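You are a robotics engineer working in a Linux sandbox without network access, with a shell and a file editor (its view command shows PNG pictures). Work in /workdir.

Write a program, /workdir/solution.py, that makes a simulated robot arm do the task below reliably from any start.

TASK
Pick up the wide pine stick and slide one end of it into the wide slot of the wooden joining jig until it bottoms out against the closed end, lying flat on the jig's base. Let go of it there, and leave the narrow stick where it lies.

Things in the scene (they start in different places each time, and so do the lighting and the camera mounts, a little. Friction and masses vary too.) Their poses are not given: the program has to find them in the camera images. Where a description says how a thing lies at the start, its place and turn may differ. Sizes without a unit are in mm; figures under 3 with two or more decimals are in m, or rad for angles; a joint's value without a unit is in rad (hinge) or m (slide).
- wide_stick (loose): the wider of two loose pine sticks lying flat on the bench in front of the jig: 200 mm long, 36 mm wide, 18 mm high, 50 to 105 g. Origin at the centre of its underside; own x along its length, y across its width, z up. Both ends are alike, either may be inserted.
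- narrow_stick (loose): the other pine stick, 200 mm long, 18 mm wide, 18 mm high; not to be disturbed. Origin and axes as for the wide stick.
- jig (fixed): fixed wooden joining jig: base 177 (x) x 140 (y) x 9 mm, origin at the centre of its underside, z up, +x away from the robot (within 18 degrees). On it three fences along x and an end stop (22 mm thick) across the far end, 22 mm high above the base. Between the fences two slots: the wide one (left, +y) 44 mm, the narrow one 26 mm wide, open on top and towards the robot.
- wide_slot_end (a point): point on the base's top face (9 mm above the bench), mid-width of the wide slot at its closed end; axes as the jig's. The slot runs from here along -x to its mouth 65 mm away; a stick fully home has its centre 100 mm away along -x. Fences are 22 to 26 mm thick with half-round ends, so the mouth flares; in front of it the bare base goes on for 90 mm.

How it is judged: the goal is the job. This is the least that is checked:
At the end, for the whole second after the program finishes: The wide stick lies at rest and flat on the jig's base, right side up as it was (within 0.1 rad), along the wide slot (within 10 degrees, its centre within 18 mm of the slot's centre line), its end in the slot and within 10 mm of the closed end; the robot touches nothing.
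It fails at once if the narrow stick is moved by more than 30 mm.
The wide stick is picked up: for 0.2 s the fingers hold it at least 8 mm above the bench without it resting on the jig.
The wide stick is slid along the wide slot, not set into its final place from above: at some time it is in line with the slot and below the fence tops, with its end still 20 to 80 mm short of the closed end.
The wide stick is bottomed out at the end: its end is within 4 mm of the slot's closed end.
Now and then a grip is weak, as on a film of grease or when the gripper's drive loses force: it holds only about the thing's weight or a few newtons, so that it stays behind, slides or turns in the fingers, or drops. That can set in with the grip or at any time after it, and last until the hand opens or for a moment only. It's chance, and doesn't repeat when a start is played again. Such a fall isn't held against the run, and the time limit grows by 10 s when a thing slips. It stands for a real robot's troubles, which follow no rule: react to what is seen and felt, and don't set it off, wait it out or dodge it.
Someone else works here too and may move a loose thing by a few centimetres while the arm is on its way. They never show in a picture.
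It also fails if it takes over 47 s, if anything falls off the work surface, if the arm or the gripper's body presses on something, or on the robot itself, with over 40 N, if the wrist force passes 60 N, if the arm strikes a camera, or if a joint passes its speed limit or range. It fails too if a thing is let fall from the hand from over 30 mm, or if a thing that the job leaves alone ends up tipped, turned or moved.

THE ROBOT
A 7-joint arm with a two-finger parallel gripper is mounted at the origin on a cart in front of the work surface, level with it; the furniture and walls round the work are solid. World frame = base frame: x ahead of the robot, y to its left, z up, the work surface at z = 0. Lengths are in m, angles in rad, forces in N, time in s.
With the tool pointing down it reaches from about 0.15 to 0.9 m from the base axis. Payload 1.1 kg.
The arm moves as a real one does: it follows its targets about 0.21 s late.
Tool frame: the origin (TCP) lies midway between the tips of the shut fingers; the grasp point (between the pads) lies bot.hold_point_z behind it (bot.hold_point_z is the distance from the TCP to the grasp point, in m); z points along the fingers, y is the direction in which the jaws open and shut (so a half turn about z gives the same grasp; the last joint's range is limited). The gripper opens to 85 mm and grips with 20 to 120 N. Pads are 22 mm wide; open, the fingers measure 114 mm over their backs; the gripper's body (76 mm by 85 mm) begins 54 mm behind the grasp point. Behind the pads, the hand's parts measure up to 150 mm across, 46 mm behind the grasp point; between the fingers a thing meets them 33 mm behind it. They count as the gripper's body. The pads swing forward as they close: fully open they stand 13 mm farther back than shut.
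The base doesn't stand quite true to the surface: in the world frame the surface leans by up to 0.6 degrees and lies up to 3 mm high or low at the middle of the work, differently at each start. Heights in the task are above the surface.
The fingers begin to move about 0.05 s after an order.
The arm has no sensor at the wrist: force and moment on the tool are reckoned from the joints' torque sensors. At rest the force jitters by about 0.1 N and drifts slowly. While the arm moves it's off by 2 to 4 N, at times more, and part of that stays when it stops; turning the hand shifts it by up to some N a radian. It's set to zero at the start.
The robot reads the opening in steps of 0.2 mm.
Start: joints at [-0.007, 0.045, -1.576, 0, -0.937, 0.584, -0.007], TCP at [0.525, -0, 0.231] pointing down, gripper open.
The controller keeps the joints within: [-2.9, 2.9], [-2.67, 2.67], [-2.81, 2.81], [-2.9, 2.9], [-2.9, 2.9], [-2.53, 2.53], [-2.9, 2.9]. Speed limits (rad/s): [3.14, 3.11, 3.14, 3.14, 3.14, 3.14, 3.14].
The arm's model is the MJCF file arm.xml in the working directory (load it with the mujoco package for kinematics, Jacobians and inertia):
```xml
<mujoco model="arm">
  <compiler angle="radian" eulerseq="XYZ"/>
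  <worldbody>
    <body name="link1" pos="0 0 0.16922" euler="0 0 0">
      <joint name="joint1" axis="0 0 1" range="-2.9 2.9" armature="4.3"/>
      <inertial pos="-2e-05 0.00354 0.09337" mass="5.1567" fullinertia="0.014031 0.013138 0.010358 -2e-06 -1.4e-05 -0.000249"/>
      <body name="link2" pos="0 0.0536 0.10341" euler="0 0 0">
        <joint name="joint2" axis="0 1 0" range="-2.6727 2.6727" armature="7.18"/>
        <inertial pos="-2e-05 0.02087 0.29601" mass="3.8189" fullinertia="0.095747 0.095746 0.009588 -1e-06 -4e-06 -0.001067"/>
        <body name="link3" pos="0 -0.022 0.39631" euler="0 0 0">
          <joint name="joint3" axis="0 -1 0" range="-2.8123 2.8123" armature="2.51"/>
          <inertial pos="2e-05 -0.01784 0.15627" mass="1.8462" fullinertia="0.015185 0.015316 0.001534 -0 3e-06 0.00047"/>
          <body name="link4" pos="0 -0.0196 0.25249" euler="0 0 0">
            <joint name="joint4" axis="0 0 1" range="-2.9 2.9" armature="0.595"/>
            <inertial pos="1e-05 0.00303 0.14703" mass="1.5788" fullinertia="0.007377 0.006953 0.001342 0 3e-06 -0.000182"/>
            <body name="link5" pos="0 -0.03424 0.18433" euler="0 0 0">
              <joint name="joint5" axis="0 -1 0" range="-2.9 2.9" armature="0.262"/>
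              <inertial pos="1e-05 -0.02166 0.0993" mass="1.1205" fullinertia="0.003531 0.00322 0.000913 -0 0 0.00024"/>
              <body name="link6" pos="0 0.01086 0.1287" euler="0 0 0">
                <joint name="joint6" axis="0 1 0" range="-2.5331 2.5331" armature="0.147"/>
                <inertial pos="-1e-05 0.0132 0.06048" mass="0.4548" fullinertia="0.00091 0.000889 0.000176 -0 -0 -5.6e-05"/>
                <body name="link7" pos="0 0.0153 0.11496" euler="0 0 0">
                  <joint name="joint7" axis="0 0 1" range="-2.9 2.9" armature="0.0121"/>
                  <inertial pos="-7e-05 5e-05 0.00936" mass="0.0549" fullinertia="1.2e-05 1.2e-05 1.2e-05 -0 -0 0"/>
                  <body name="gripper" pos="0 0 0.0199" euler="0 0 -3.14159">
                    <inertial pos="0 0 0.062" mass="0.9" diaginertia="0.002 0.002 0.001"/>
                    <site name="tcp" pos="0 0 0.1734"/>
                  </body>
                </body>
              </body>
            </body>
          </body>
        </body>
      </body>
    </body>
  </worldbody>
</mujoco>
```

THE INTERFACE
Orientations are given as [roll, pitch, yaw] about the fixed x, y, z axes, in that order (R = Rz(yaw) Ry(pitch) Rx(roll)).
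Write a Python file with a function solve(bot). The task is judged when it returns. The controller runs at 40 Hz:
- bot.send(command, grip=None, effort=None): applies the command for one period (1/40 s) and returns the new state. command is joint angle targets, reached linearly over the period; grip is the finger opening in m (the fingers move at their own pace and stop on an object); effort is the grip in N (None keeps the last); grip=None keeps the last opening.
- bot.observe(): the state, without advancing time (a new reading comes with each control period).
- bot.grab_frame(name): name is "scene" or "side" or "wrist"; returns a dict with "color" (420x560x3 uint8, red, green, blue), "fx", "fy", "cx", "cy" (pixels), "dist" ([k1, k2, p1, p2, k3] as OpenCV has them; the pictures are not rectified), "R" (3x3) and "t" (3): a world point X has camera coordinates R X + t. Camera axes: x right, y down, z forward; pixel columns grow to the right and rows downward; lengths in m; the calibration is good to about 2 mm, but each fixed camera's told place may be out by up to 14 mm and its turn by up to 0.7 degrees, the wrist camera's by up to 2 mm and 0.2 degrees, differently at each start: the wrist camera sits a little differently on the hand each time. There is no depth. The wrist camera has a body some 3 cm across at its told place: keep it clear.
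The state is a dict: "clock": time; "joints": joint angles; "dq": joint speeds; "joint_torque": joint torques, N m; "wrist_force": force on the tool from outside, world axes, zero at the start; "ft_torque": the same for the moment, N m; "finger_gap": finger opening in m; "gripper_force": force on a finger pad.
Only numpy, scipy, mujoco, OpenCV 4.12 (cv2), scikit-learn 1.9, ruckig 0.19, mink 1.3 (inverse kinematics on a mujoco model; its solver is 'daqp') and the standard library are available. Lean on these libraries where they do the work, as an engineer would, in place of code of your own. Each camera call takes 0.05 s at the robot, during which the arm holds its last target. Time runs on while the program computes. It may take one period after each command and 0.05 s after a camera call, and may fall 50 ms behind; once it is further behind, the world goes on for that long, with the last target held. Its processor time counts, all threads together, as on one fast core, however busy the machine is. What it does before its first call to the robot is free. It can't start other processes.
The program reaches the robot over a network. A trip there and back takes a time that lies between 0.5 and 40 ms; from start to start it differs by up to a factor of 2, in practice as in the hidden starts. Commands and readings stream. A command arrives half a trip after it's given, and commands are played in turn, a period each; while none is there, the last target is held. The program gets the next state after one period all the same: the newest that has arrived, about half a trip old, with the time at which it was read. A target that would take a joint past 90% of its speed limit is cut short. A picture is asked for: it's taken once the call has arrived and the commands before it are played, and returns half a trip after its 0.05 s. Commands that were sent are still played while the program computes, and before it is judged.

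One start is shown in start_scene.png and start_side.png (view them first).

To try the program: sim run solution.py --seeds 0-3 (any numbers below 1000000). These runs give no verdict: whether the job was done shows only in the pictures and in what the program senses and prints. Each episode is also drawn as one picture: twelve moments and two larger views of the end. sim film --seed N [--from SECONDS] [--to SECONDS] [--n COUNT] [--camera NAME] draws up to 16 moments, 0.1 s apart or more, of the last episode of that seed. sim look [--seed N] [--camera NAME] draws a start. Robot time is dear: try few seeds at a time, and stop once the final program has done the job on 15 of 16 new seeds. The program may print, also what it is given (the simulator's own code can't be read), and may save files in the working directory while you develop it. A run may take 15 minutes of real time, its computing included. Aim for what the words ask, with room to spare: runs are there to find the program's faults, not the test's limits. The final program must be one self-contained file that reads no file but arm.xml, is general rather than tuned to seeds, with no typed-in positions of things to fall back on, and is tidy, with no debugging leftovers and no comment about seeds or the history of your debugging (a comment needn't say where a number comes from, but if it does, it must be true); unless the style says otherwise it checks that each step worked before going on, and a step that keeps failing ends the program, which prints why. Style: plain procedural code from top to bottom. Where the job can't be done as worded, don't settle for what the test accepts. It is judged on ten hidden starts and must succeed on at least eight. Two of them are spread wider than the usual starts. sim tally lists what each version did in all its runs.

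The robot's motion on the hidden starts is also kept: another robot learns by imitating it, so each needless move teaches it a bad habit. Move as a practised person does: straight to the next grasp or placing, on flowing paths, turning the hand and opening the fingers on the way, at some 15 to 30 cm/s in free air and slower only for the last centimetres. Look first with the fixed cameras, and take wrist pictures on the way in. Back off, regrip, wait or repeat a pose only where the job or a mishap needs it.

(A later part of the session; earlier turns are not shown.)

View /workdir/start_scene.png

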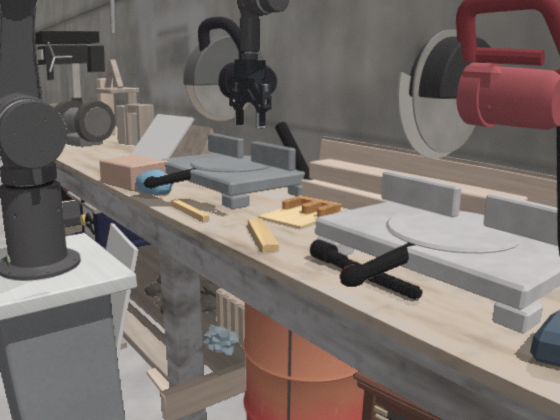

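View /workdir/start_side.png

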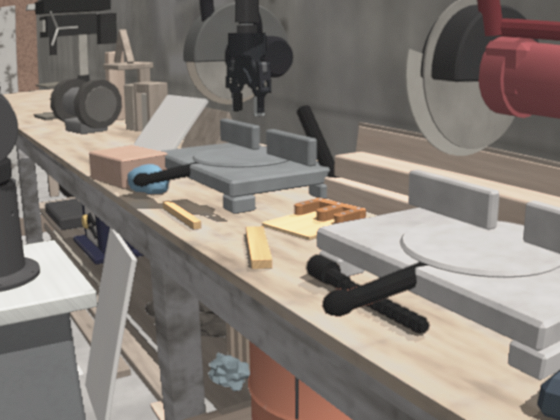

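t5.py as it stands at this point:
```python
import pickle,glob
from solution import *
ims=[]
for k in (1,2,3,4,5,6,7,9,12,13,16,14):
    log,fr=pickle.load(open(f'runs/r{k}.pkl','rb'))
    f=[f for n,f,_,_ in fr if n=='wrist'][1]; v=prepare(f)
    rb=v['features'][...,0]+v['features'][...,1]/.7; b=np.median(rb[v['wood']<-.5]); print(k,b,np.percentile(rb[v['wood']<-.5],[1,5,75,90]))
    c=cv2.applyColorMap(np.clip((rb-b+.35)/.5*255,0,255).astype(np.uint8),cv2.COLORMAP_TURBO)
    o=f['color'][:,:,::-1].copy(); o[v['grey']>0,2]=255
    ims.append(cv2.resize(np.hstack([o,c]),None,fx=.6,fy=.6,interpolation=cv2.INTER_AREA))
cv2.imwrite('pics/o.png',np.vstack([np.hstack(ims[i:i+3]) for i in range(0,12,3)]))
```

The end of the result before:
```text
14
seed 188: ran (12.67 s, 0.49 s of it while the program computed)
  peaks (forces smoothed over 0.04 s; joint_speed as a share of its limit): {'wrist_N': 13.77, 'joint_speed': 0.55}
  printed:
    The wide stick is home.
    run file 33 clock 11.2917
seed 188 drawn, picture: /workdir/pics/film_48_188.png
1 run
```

```bash
cd /workdir; sim run solution.py --seeds 1000-1007 | grep -v "drawn\|printed"
```

```text
seed 1000: ran (8.95 s, 0.43 s of it while the program computed)
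  peaks (forces smoothed over 0.04 s; joint_speed as a share of its limit): {'wrist_N': 14.43, 'joint_speed': 0.51}; upsets: ['wide_stick was moved 30 mm at 1.3 s']
    The wide stick is home.
seed 1001: ran (9.38 s, 0.41 s of it while the program computed)
  peaks (forces smoothed over 0.04 s; joint_speed as a share of its limit): {'wrist_N': 13.47, 'joint_speed': 0.51}; upsets: ['wide_stick was moved 31 mm at 1.6 s']
    The wide stick is home.
seed 1002: ran (10.57 s, 0.39 s of it while the program computed)
  peaks (forces smoothed over 0.04 s; joint_speed as a share of its limit): {'wrist_N': 14.19, 'joint_speed': 0.5}
    The wide stick is home.
seed 1003: ran (8.55 s, 0.4 s of it while the program computed)
  peaks (forces smoothed over 0.04 s; joint_speed as a share of its limit): {'wrist_N': 13.59, 'joint_speed': 0.4}; upsets: ['wide_stick was moved 34 mm at 1.3 s']
    The wide stick is home.
seed 1004: ran (9.7 s, 0.39 s of it while the program computed)
  peaks (forces smoothed over 0.04 s; joint_speed as a share of its limit): {'wrist_N': 13.86, 'joint_speed': 0.47}; upsets: ['wide_stick was moved 32 mm at 1.3 s']
    The wide stick is home.
seed 1005: ran (9.37 s, 0.4 s of it while the program computed)
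  peaks (forces smoothed over 0.04 s; joint_speed as a share of its limit): {'wrist_N': 14.15, 'joint_speed': 0.56}
    The wide stick is home.
seed 1006: ran (9.88 s, 0.37 s of it while the program computed)
  peaks (forces smoothed over 0.04 s; joint_speed as a share of its limit): {'wrist_N': 11.31, 'joint_speed': 0.19}; upsets: ['wide_stick was moved 27 mm at 1.4 s']
    The wide stick is home.
seed 1007: ran (9.61 s, 0.38 s of it while the program computed)
  peaks (forces smoothed over 0.04 s; joint_speed as a share of its limit): {'wrist_N': 12.54, 'joint_speed': 0.53}; upsets: ['wide_stick was moved 19 mm at 1.3 s']
    The wide stick is home.
8 run
```

```bash
cd /workdir; sim run solution.py --seeds 1008-1015 | grep -v "drawn\|printed"; cat > fin.py <<'E'
import cv2,glob,numpy as np,subprocess
ims=[];df=[]
for s in range(1000,1016):
    i=cv2.imread(sorted(glob.glob(f'pics/film_*_{s}.png'))[-1]); c=i[675:1125,80:520].copy(); cv2.putText(c,str(s),(5,440),0,.8,(0,255,255),2); ims.append(c)
    p=subprocess.run(f'sim film --seed {s} --n 2 --camera side',shell=True,capture_output=True,text=True).stdout.split()[-1]
    f=cv2.imread(p); w=f.shape[1]//2; a,b=f[:,:w],f[:,w:]; k=w/600
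    o=cv2.addWeighted(a,.5,b,.5,0); o[...,2]=a[...,2]; o[...,:2]=b[...,:2]
    df.append(cv2.resize(o[int(170*k):int(320*k),int(150*k):int(410*k)],(520,300),interpolation=cv2.INTER_CUBIC))
cv2.imwrite('pics/o.png',np.vstack([np.hstack(ims[i:i+4]) for i in range(0,16,4)]))
cv2.imwrite('pics/d.png',np.vstack([np.hstack(df[i:i+4]) for i in range(0,16,4)]))
E
python fin.py
```

View /workdir/pics/o.png

View /workdir/pics/d.png

```text
seed 1008: ran (9.87 s, 0.36 s of it while the program computed)
  peaks (forces smoothed over 0.04 s; joint_speed as a share of its limit): {'wrist_N': 13.05, 'joint_speed': 0.26}; upsets: ['wide_stick was moved 19 mm at 1.3 s']
    The wide stick is home.
seed 1009: ran (10.05 s, 0.37 s of it while the program computed)
  peaks (forces smoothed over 0.04 s; joint_speed as a share of its limit): {'wrist_N': 12.58, 'joint_speed': 0.53}; upsets: ['wide_stick was moved 32 mm at 1.5 s']
    The wide stick is home.
seed 1010: ran (9.22 s, 0.38 s of it while the program computed)
  peaks (forces smoothed over 0.04 s; joint_speed as a share of its limit): {'wrist_N': 16.85, 'joint_speed': 0.5}
    The wide stick is home.
seed 1011: ran (9.28 s, 0.41 s of it while the program computed)
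  peaks (forces smoothed over 0.04 s; joint_speed as a share of its limit): {'wrist_N': 13.39, 'joint_speed': 0.56}; upsets: ['wide_stick was moved 32 mm at 1.4 s']
    The wide stick is home.
seed 1012: ran (9.61 s, 0.38 s of it while the program computed)
  peaks (forces smoothed over 0.04 s; joint_speed as a share of its limit): {'wrist_N': 14.62, 'joint_speed': 0.41}
    The wide stick is home.
seed 1013: ran (8.59 s, 0.38 s of it while the program computed)
  peaks (forces smoothed over 0.04 s; joint_speed as a share of its limit): {'wrist_N': 11.16, 'joint_speed': 0.36}; upsets: ['wide_stick was moved 30 mm at 1.3 s']
    The wide stick is home.
seed 1014: ran (9.43 s, 0.39 s of it while the program computed)
  peaks (forces smoothed over 0.04 s; joint_speed as a share of its limit): {'wrist_N': 13.46, 'joint_speed': 0.45}
    The wide stick is home.
seed 1015: ran (1.92 s, 0.36 s of it while the program computed)
  peaks (forces smoothed over 0.04 s; joint_speed as a share of its limit): {'wrist_N': 0.01, 'joint_speed': 0.0}
    Giving up: the narrow stick lies where the wide one's tail must go, so the wide one cannot lie flat in the slot unless the narrow one is moved.
8 run
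Traceback (most recent call last):
  File "/workdir/fin.py", line 4, in <module>
    i=cv2.imread(sorted(glob.glob(f'pics/film_*_{s}.png'))[-1]); c=i[675:1125,80:520].copy(); cv2.putText(c,str(s),(5,440),0,.8,(0,255,255),2); ims.append(c)
                 ~~~~~~~~~~~~~~~~~~~~~~~~~~~~~~~~~~~~~~~~~^^^^
IndexError: list index out of range
```

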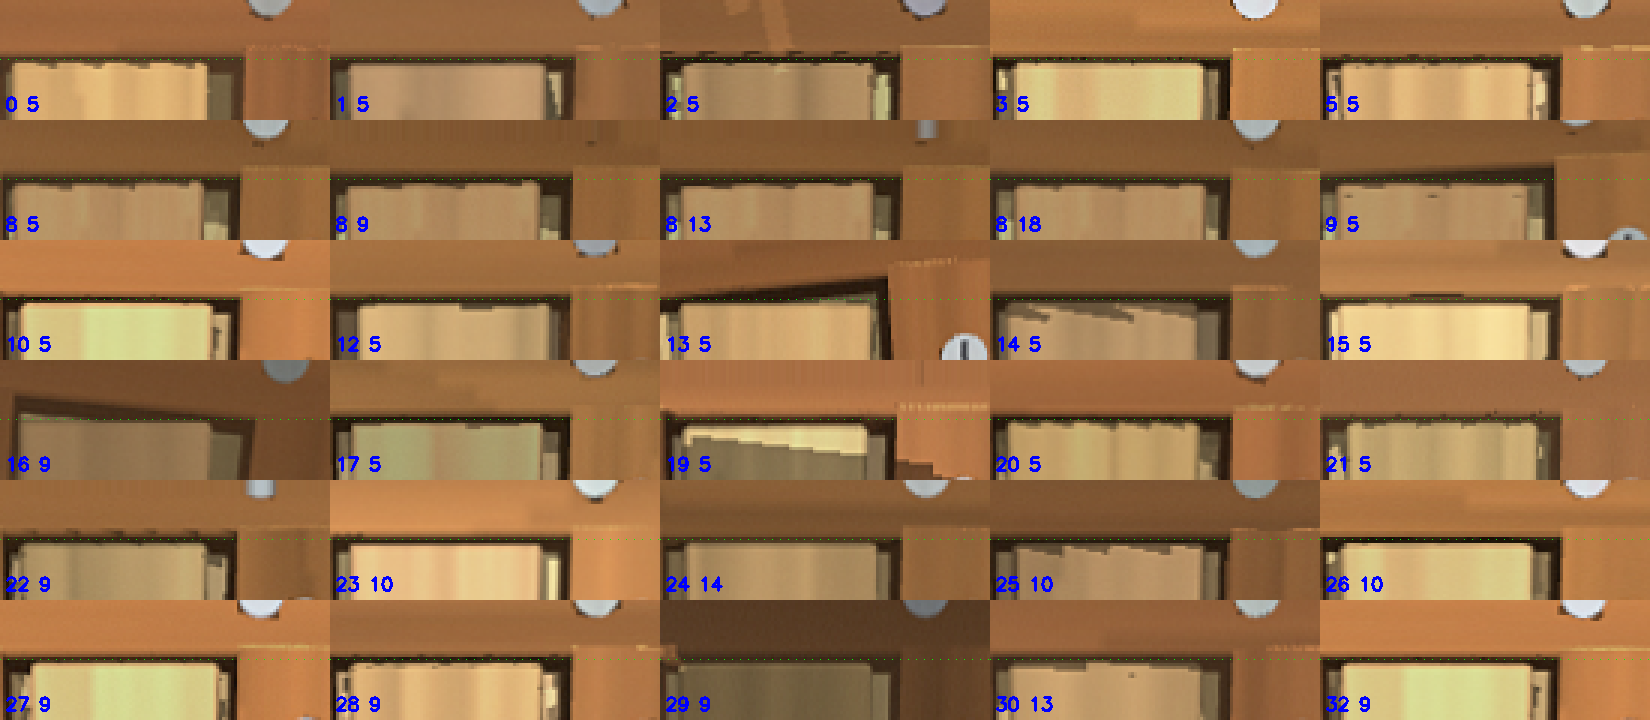

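```text
The path /workdir/pics/d.png does not exist. Please provide a valid path.
```

```bash
cd /workdir; sed -i 's/range(1000,1016)/range(1000,1015)/' fin.py; python - <<'E'
s=open('fin.py').read()
s=s.replace("cv2.imwrite('pics/o.png'","""p=subprocess.run('sim look --seed 1015 --camera wrist',shell=True,capture_output=True,text=True).stdout.split()[-1]
ims.append(cv2.copyMakeBorder(cv2.resize(cv2.imread(p),(440,330)),0,120,0,0,0)); df.append(0*df[0])
cv2.imwrite('pics/o.png'""")
open('fin.py','w').write(s)
E
python fin.py; sim tally | tail -8
```

View /workdir/pics/o.png

View /workdir/pics/d.png

```text
version 8, dev.py: 2 runs, on seeds 105,117; peak wrist force 14 N, highest fall 12 mm, largest shift of a thing to be left alone 0 mm
version 9, dev.py: 2 runs, on seeds 5,110; peak wrist force 15 N, highest fall 14 mm, largest shift of a thing to be left alone 0 mm
version 10, dev.py: 2 runs, on seeds 7-8; peak wrist force 14 N, highest fall 1 mm, largest shift of a thing to be left alone 0 mm
version 11, dev.py: 2 runs, on seeds 148,203; peak wrist force 15 N, highest fall 27 mm, largest shift of a thing to be left alone 2 mm
version 12, dev.py: 2 runs, on seeds 8,109; peak wrist force 14 N, highest fall 1 mm, largest shift of a thing to be left alone 0 mm
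version 13, dev.py: 1 runs, on seeds 188; peak wrist force 61 N, highest fall 0 mm, largest shift of a thing to be left alone 0 mm
version 14, dev.py: 1 runs, on seeds 188; peak wrist force 14 N, highest fall 0 mm, largest shift of a thing to be left alone 0 mm
version 15, solution.py as it stands: 16 runs, on seeds 1000-1015; peak wrist force 17 N, highest fall 0 mm, largest shift of a thing to be left alone 0 mm
```

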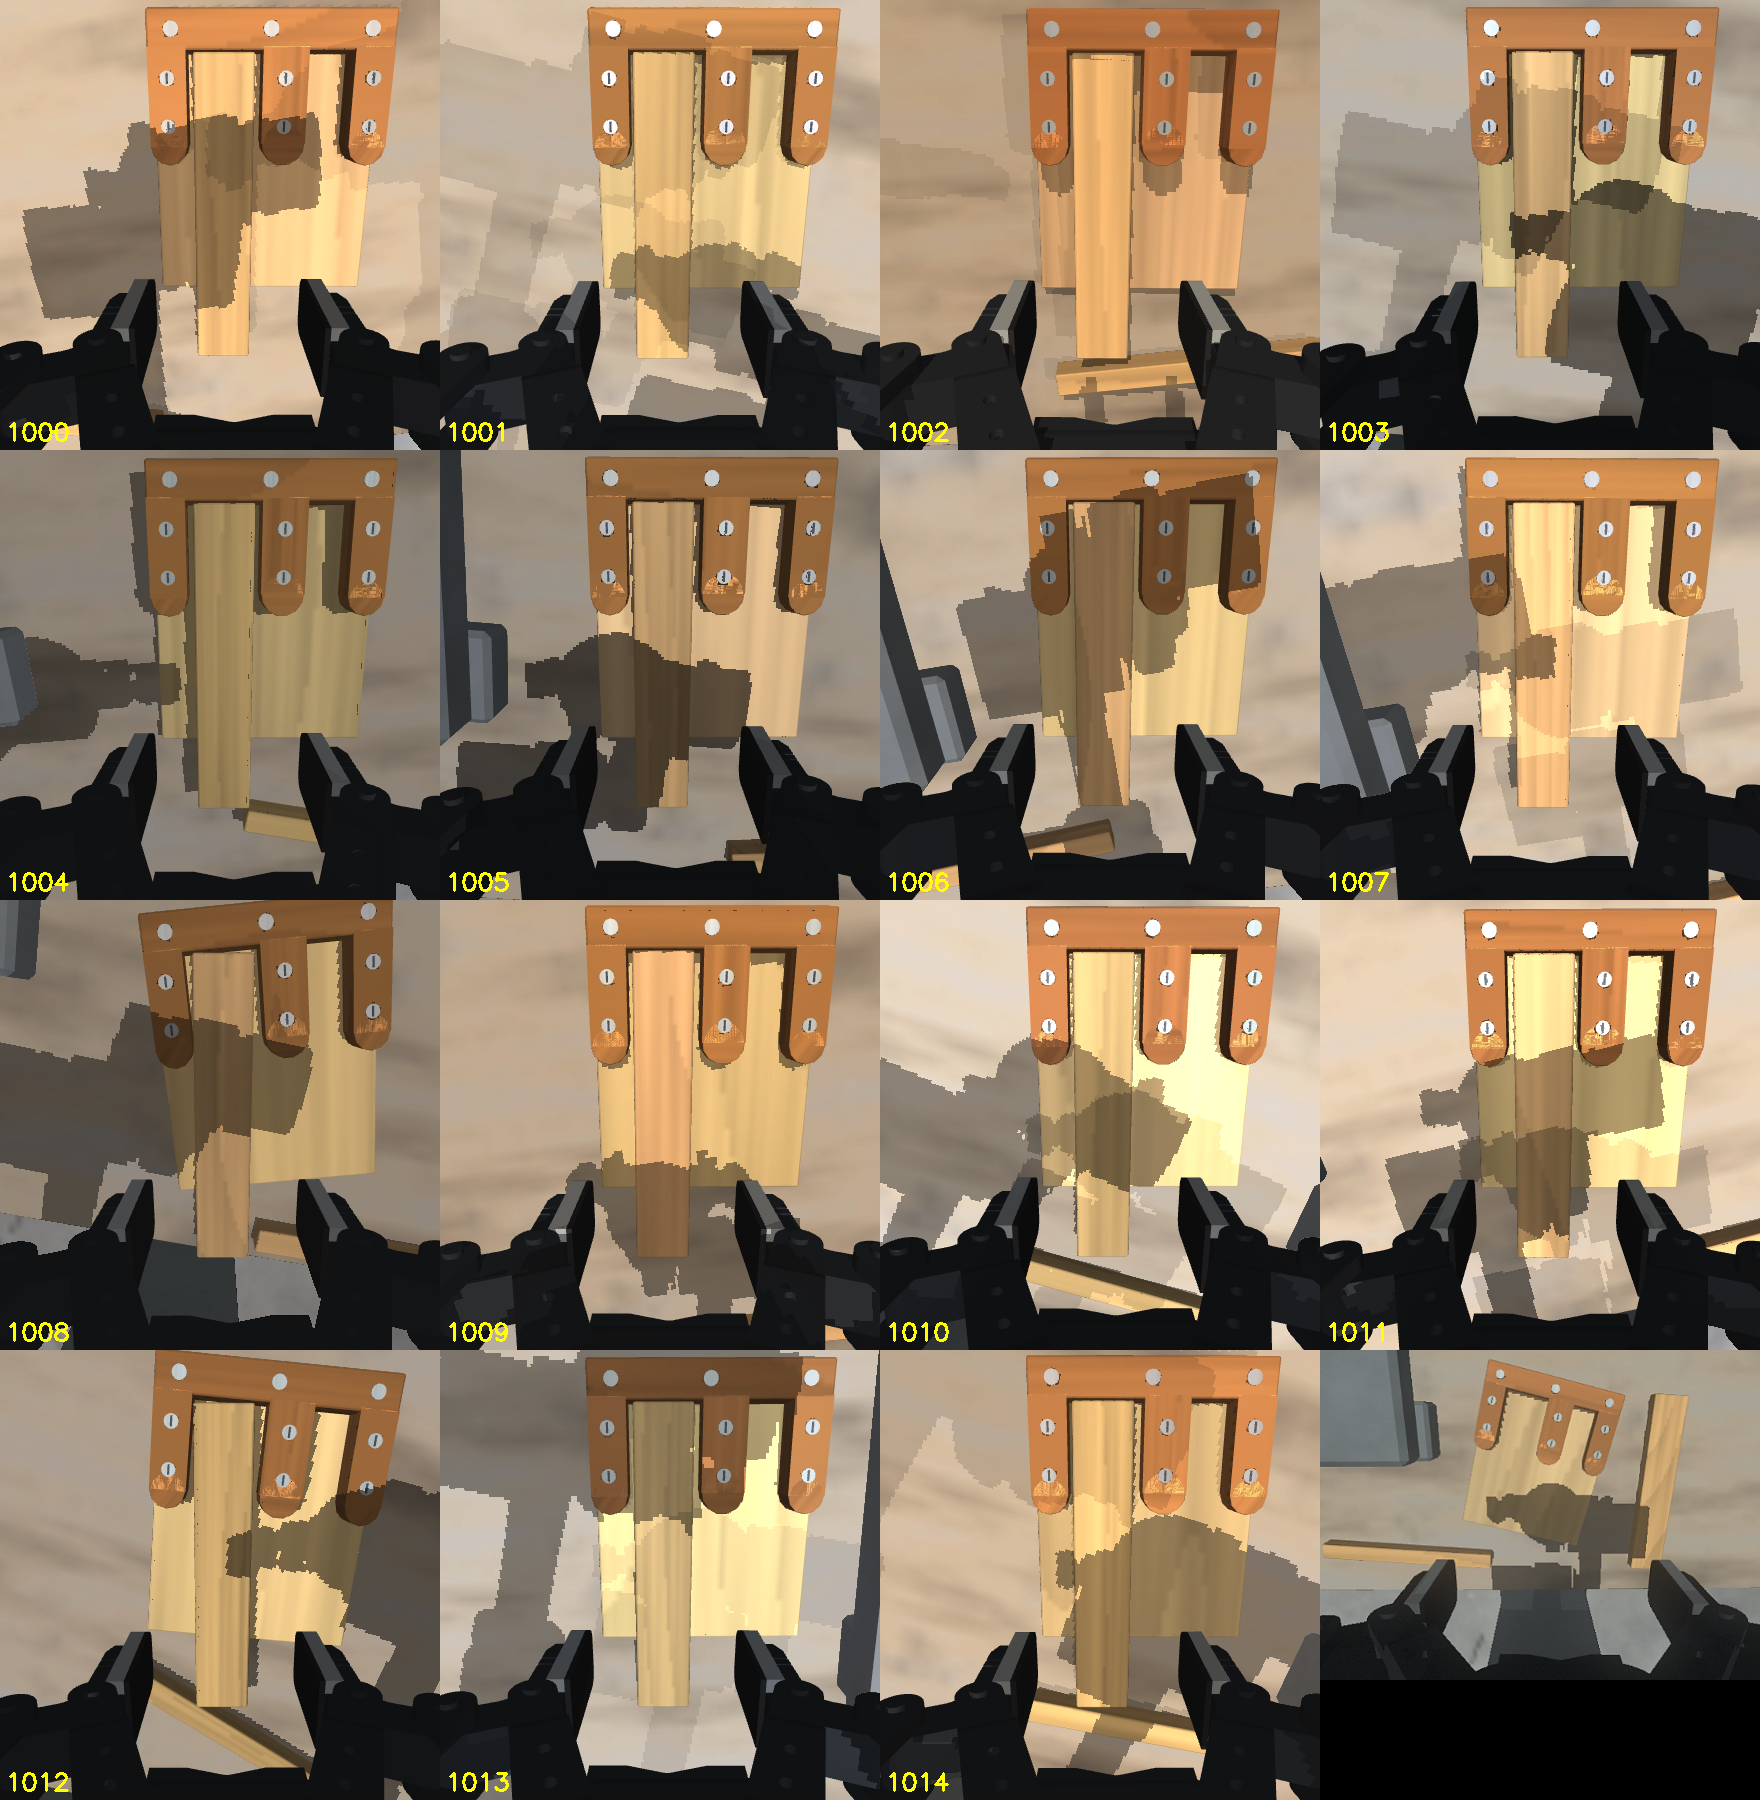

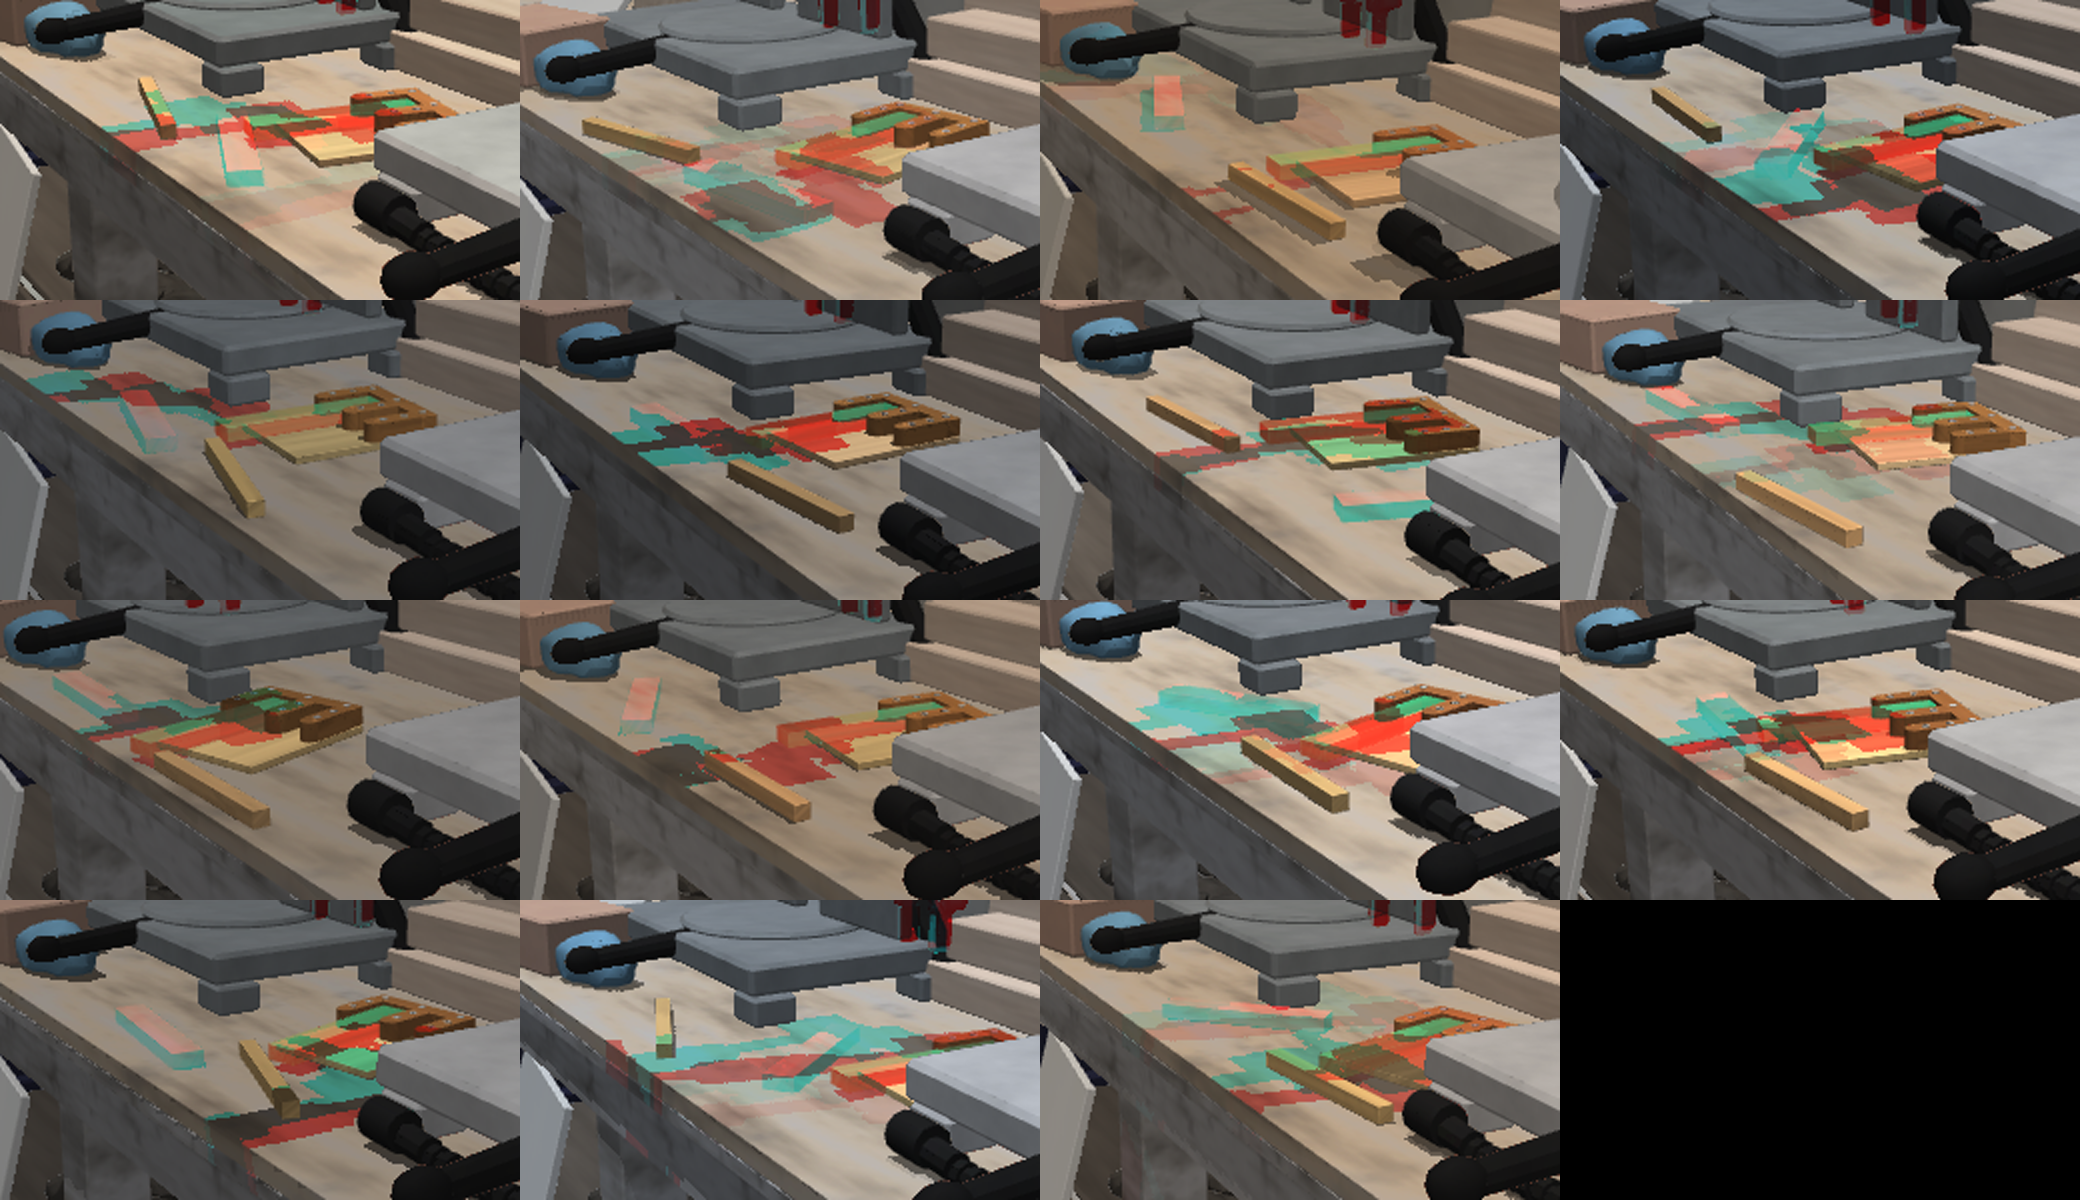

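```bash
cd /workdir; sim tally | head -7 | cut -c1-190; rm -rf t[0-9].py mont*.py part1.py grab.py hook.py dev.py mkdev.py an.py fin.py solution_dbg.py starts.txt looks data runs __pycache__; ls; python -c "import ast;ast.parse(open('solution.py').read())"; grep -nic "seed\|debug" solution.py
```

```text
versions 1-3: 14 runs
version 4, dev.py: 7 runs, on seeds 3-9; peak wrist force 45 N, highest fall 2 mm, largest shift of a thing to be left alone 16 mm
version 5, dev.py: 2 runs, on seeds 8-9; peak wrist force 18 N, highest fall 1 mm, largest shift of a thing to be left alone 0 mm
version 6, dev.py: 8 runs, on seeds 3,6,102,120,134,147,163,188; peak wrist force 66 N, highest fall 0 mm, largest shift of a thing to be left alone 0 mm
version 7, dev.py: 5 runs, on seeds 104,172,188,194,219; peak wrist force 21 N, highest fall 1 mm, largest shift of a thing to be left alone 0 mm
version 8, dev.py: 2 runs, on seeds 105,117; peak wrist force 14 N, highest fall 12 mm, largest shift of a thing to be left alone 0 mm
version 9, dev.py: 2 runs, on seeds 5,110; peak wrist force 15 N, highest fall 14 mm, largest shift of a thing to be left alone 0 mm
arm.xml
pics
solution.py
start_scene.png
start_side.png
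0
```

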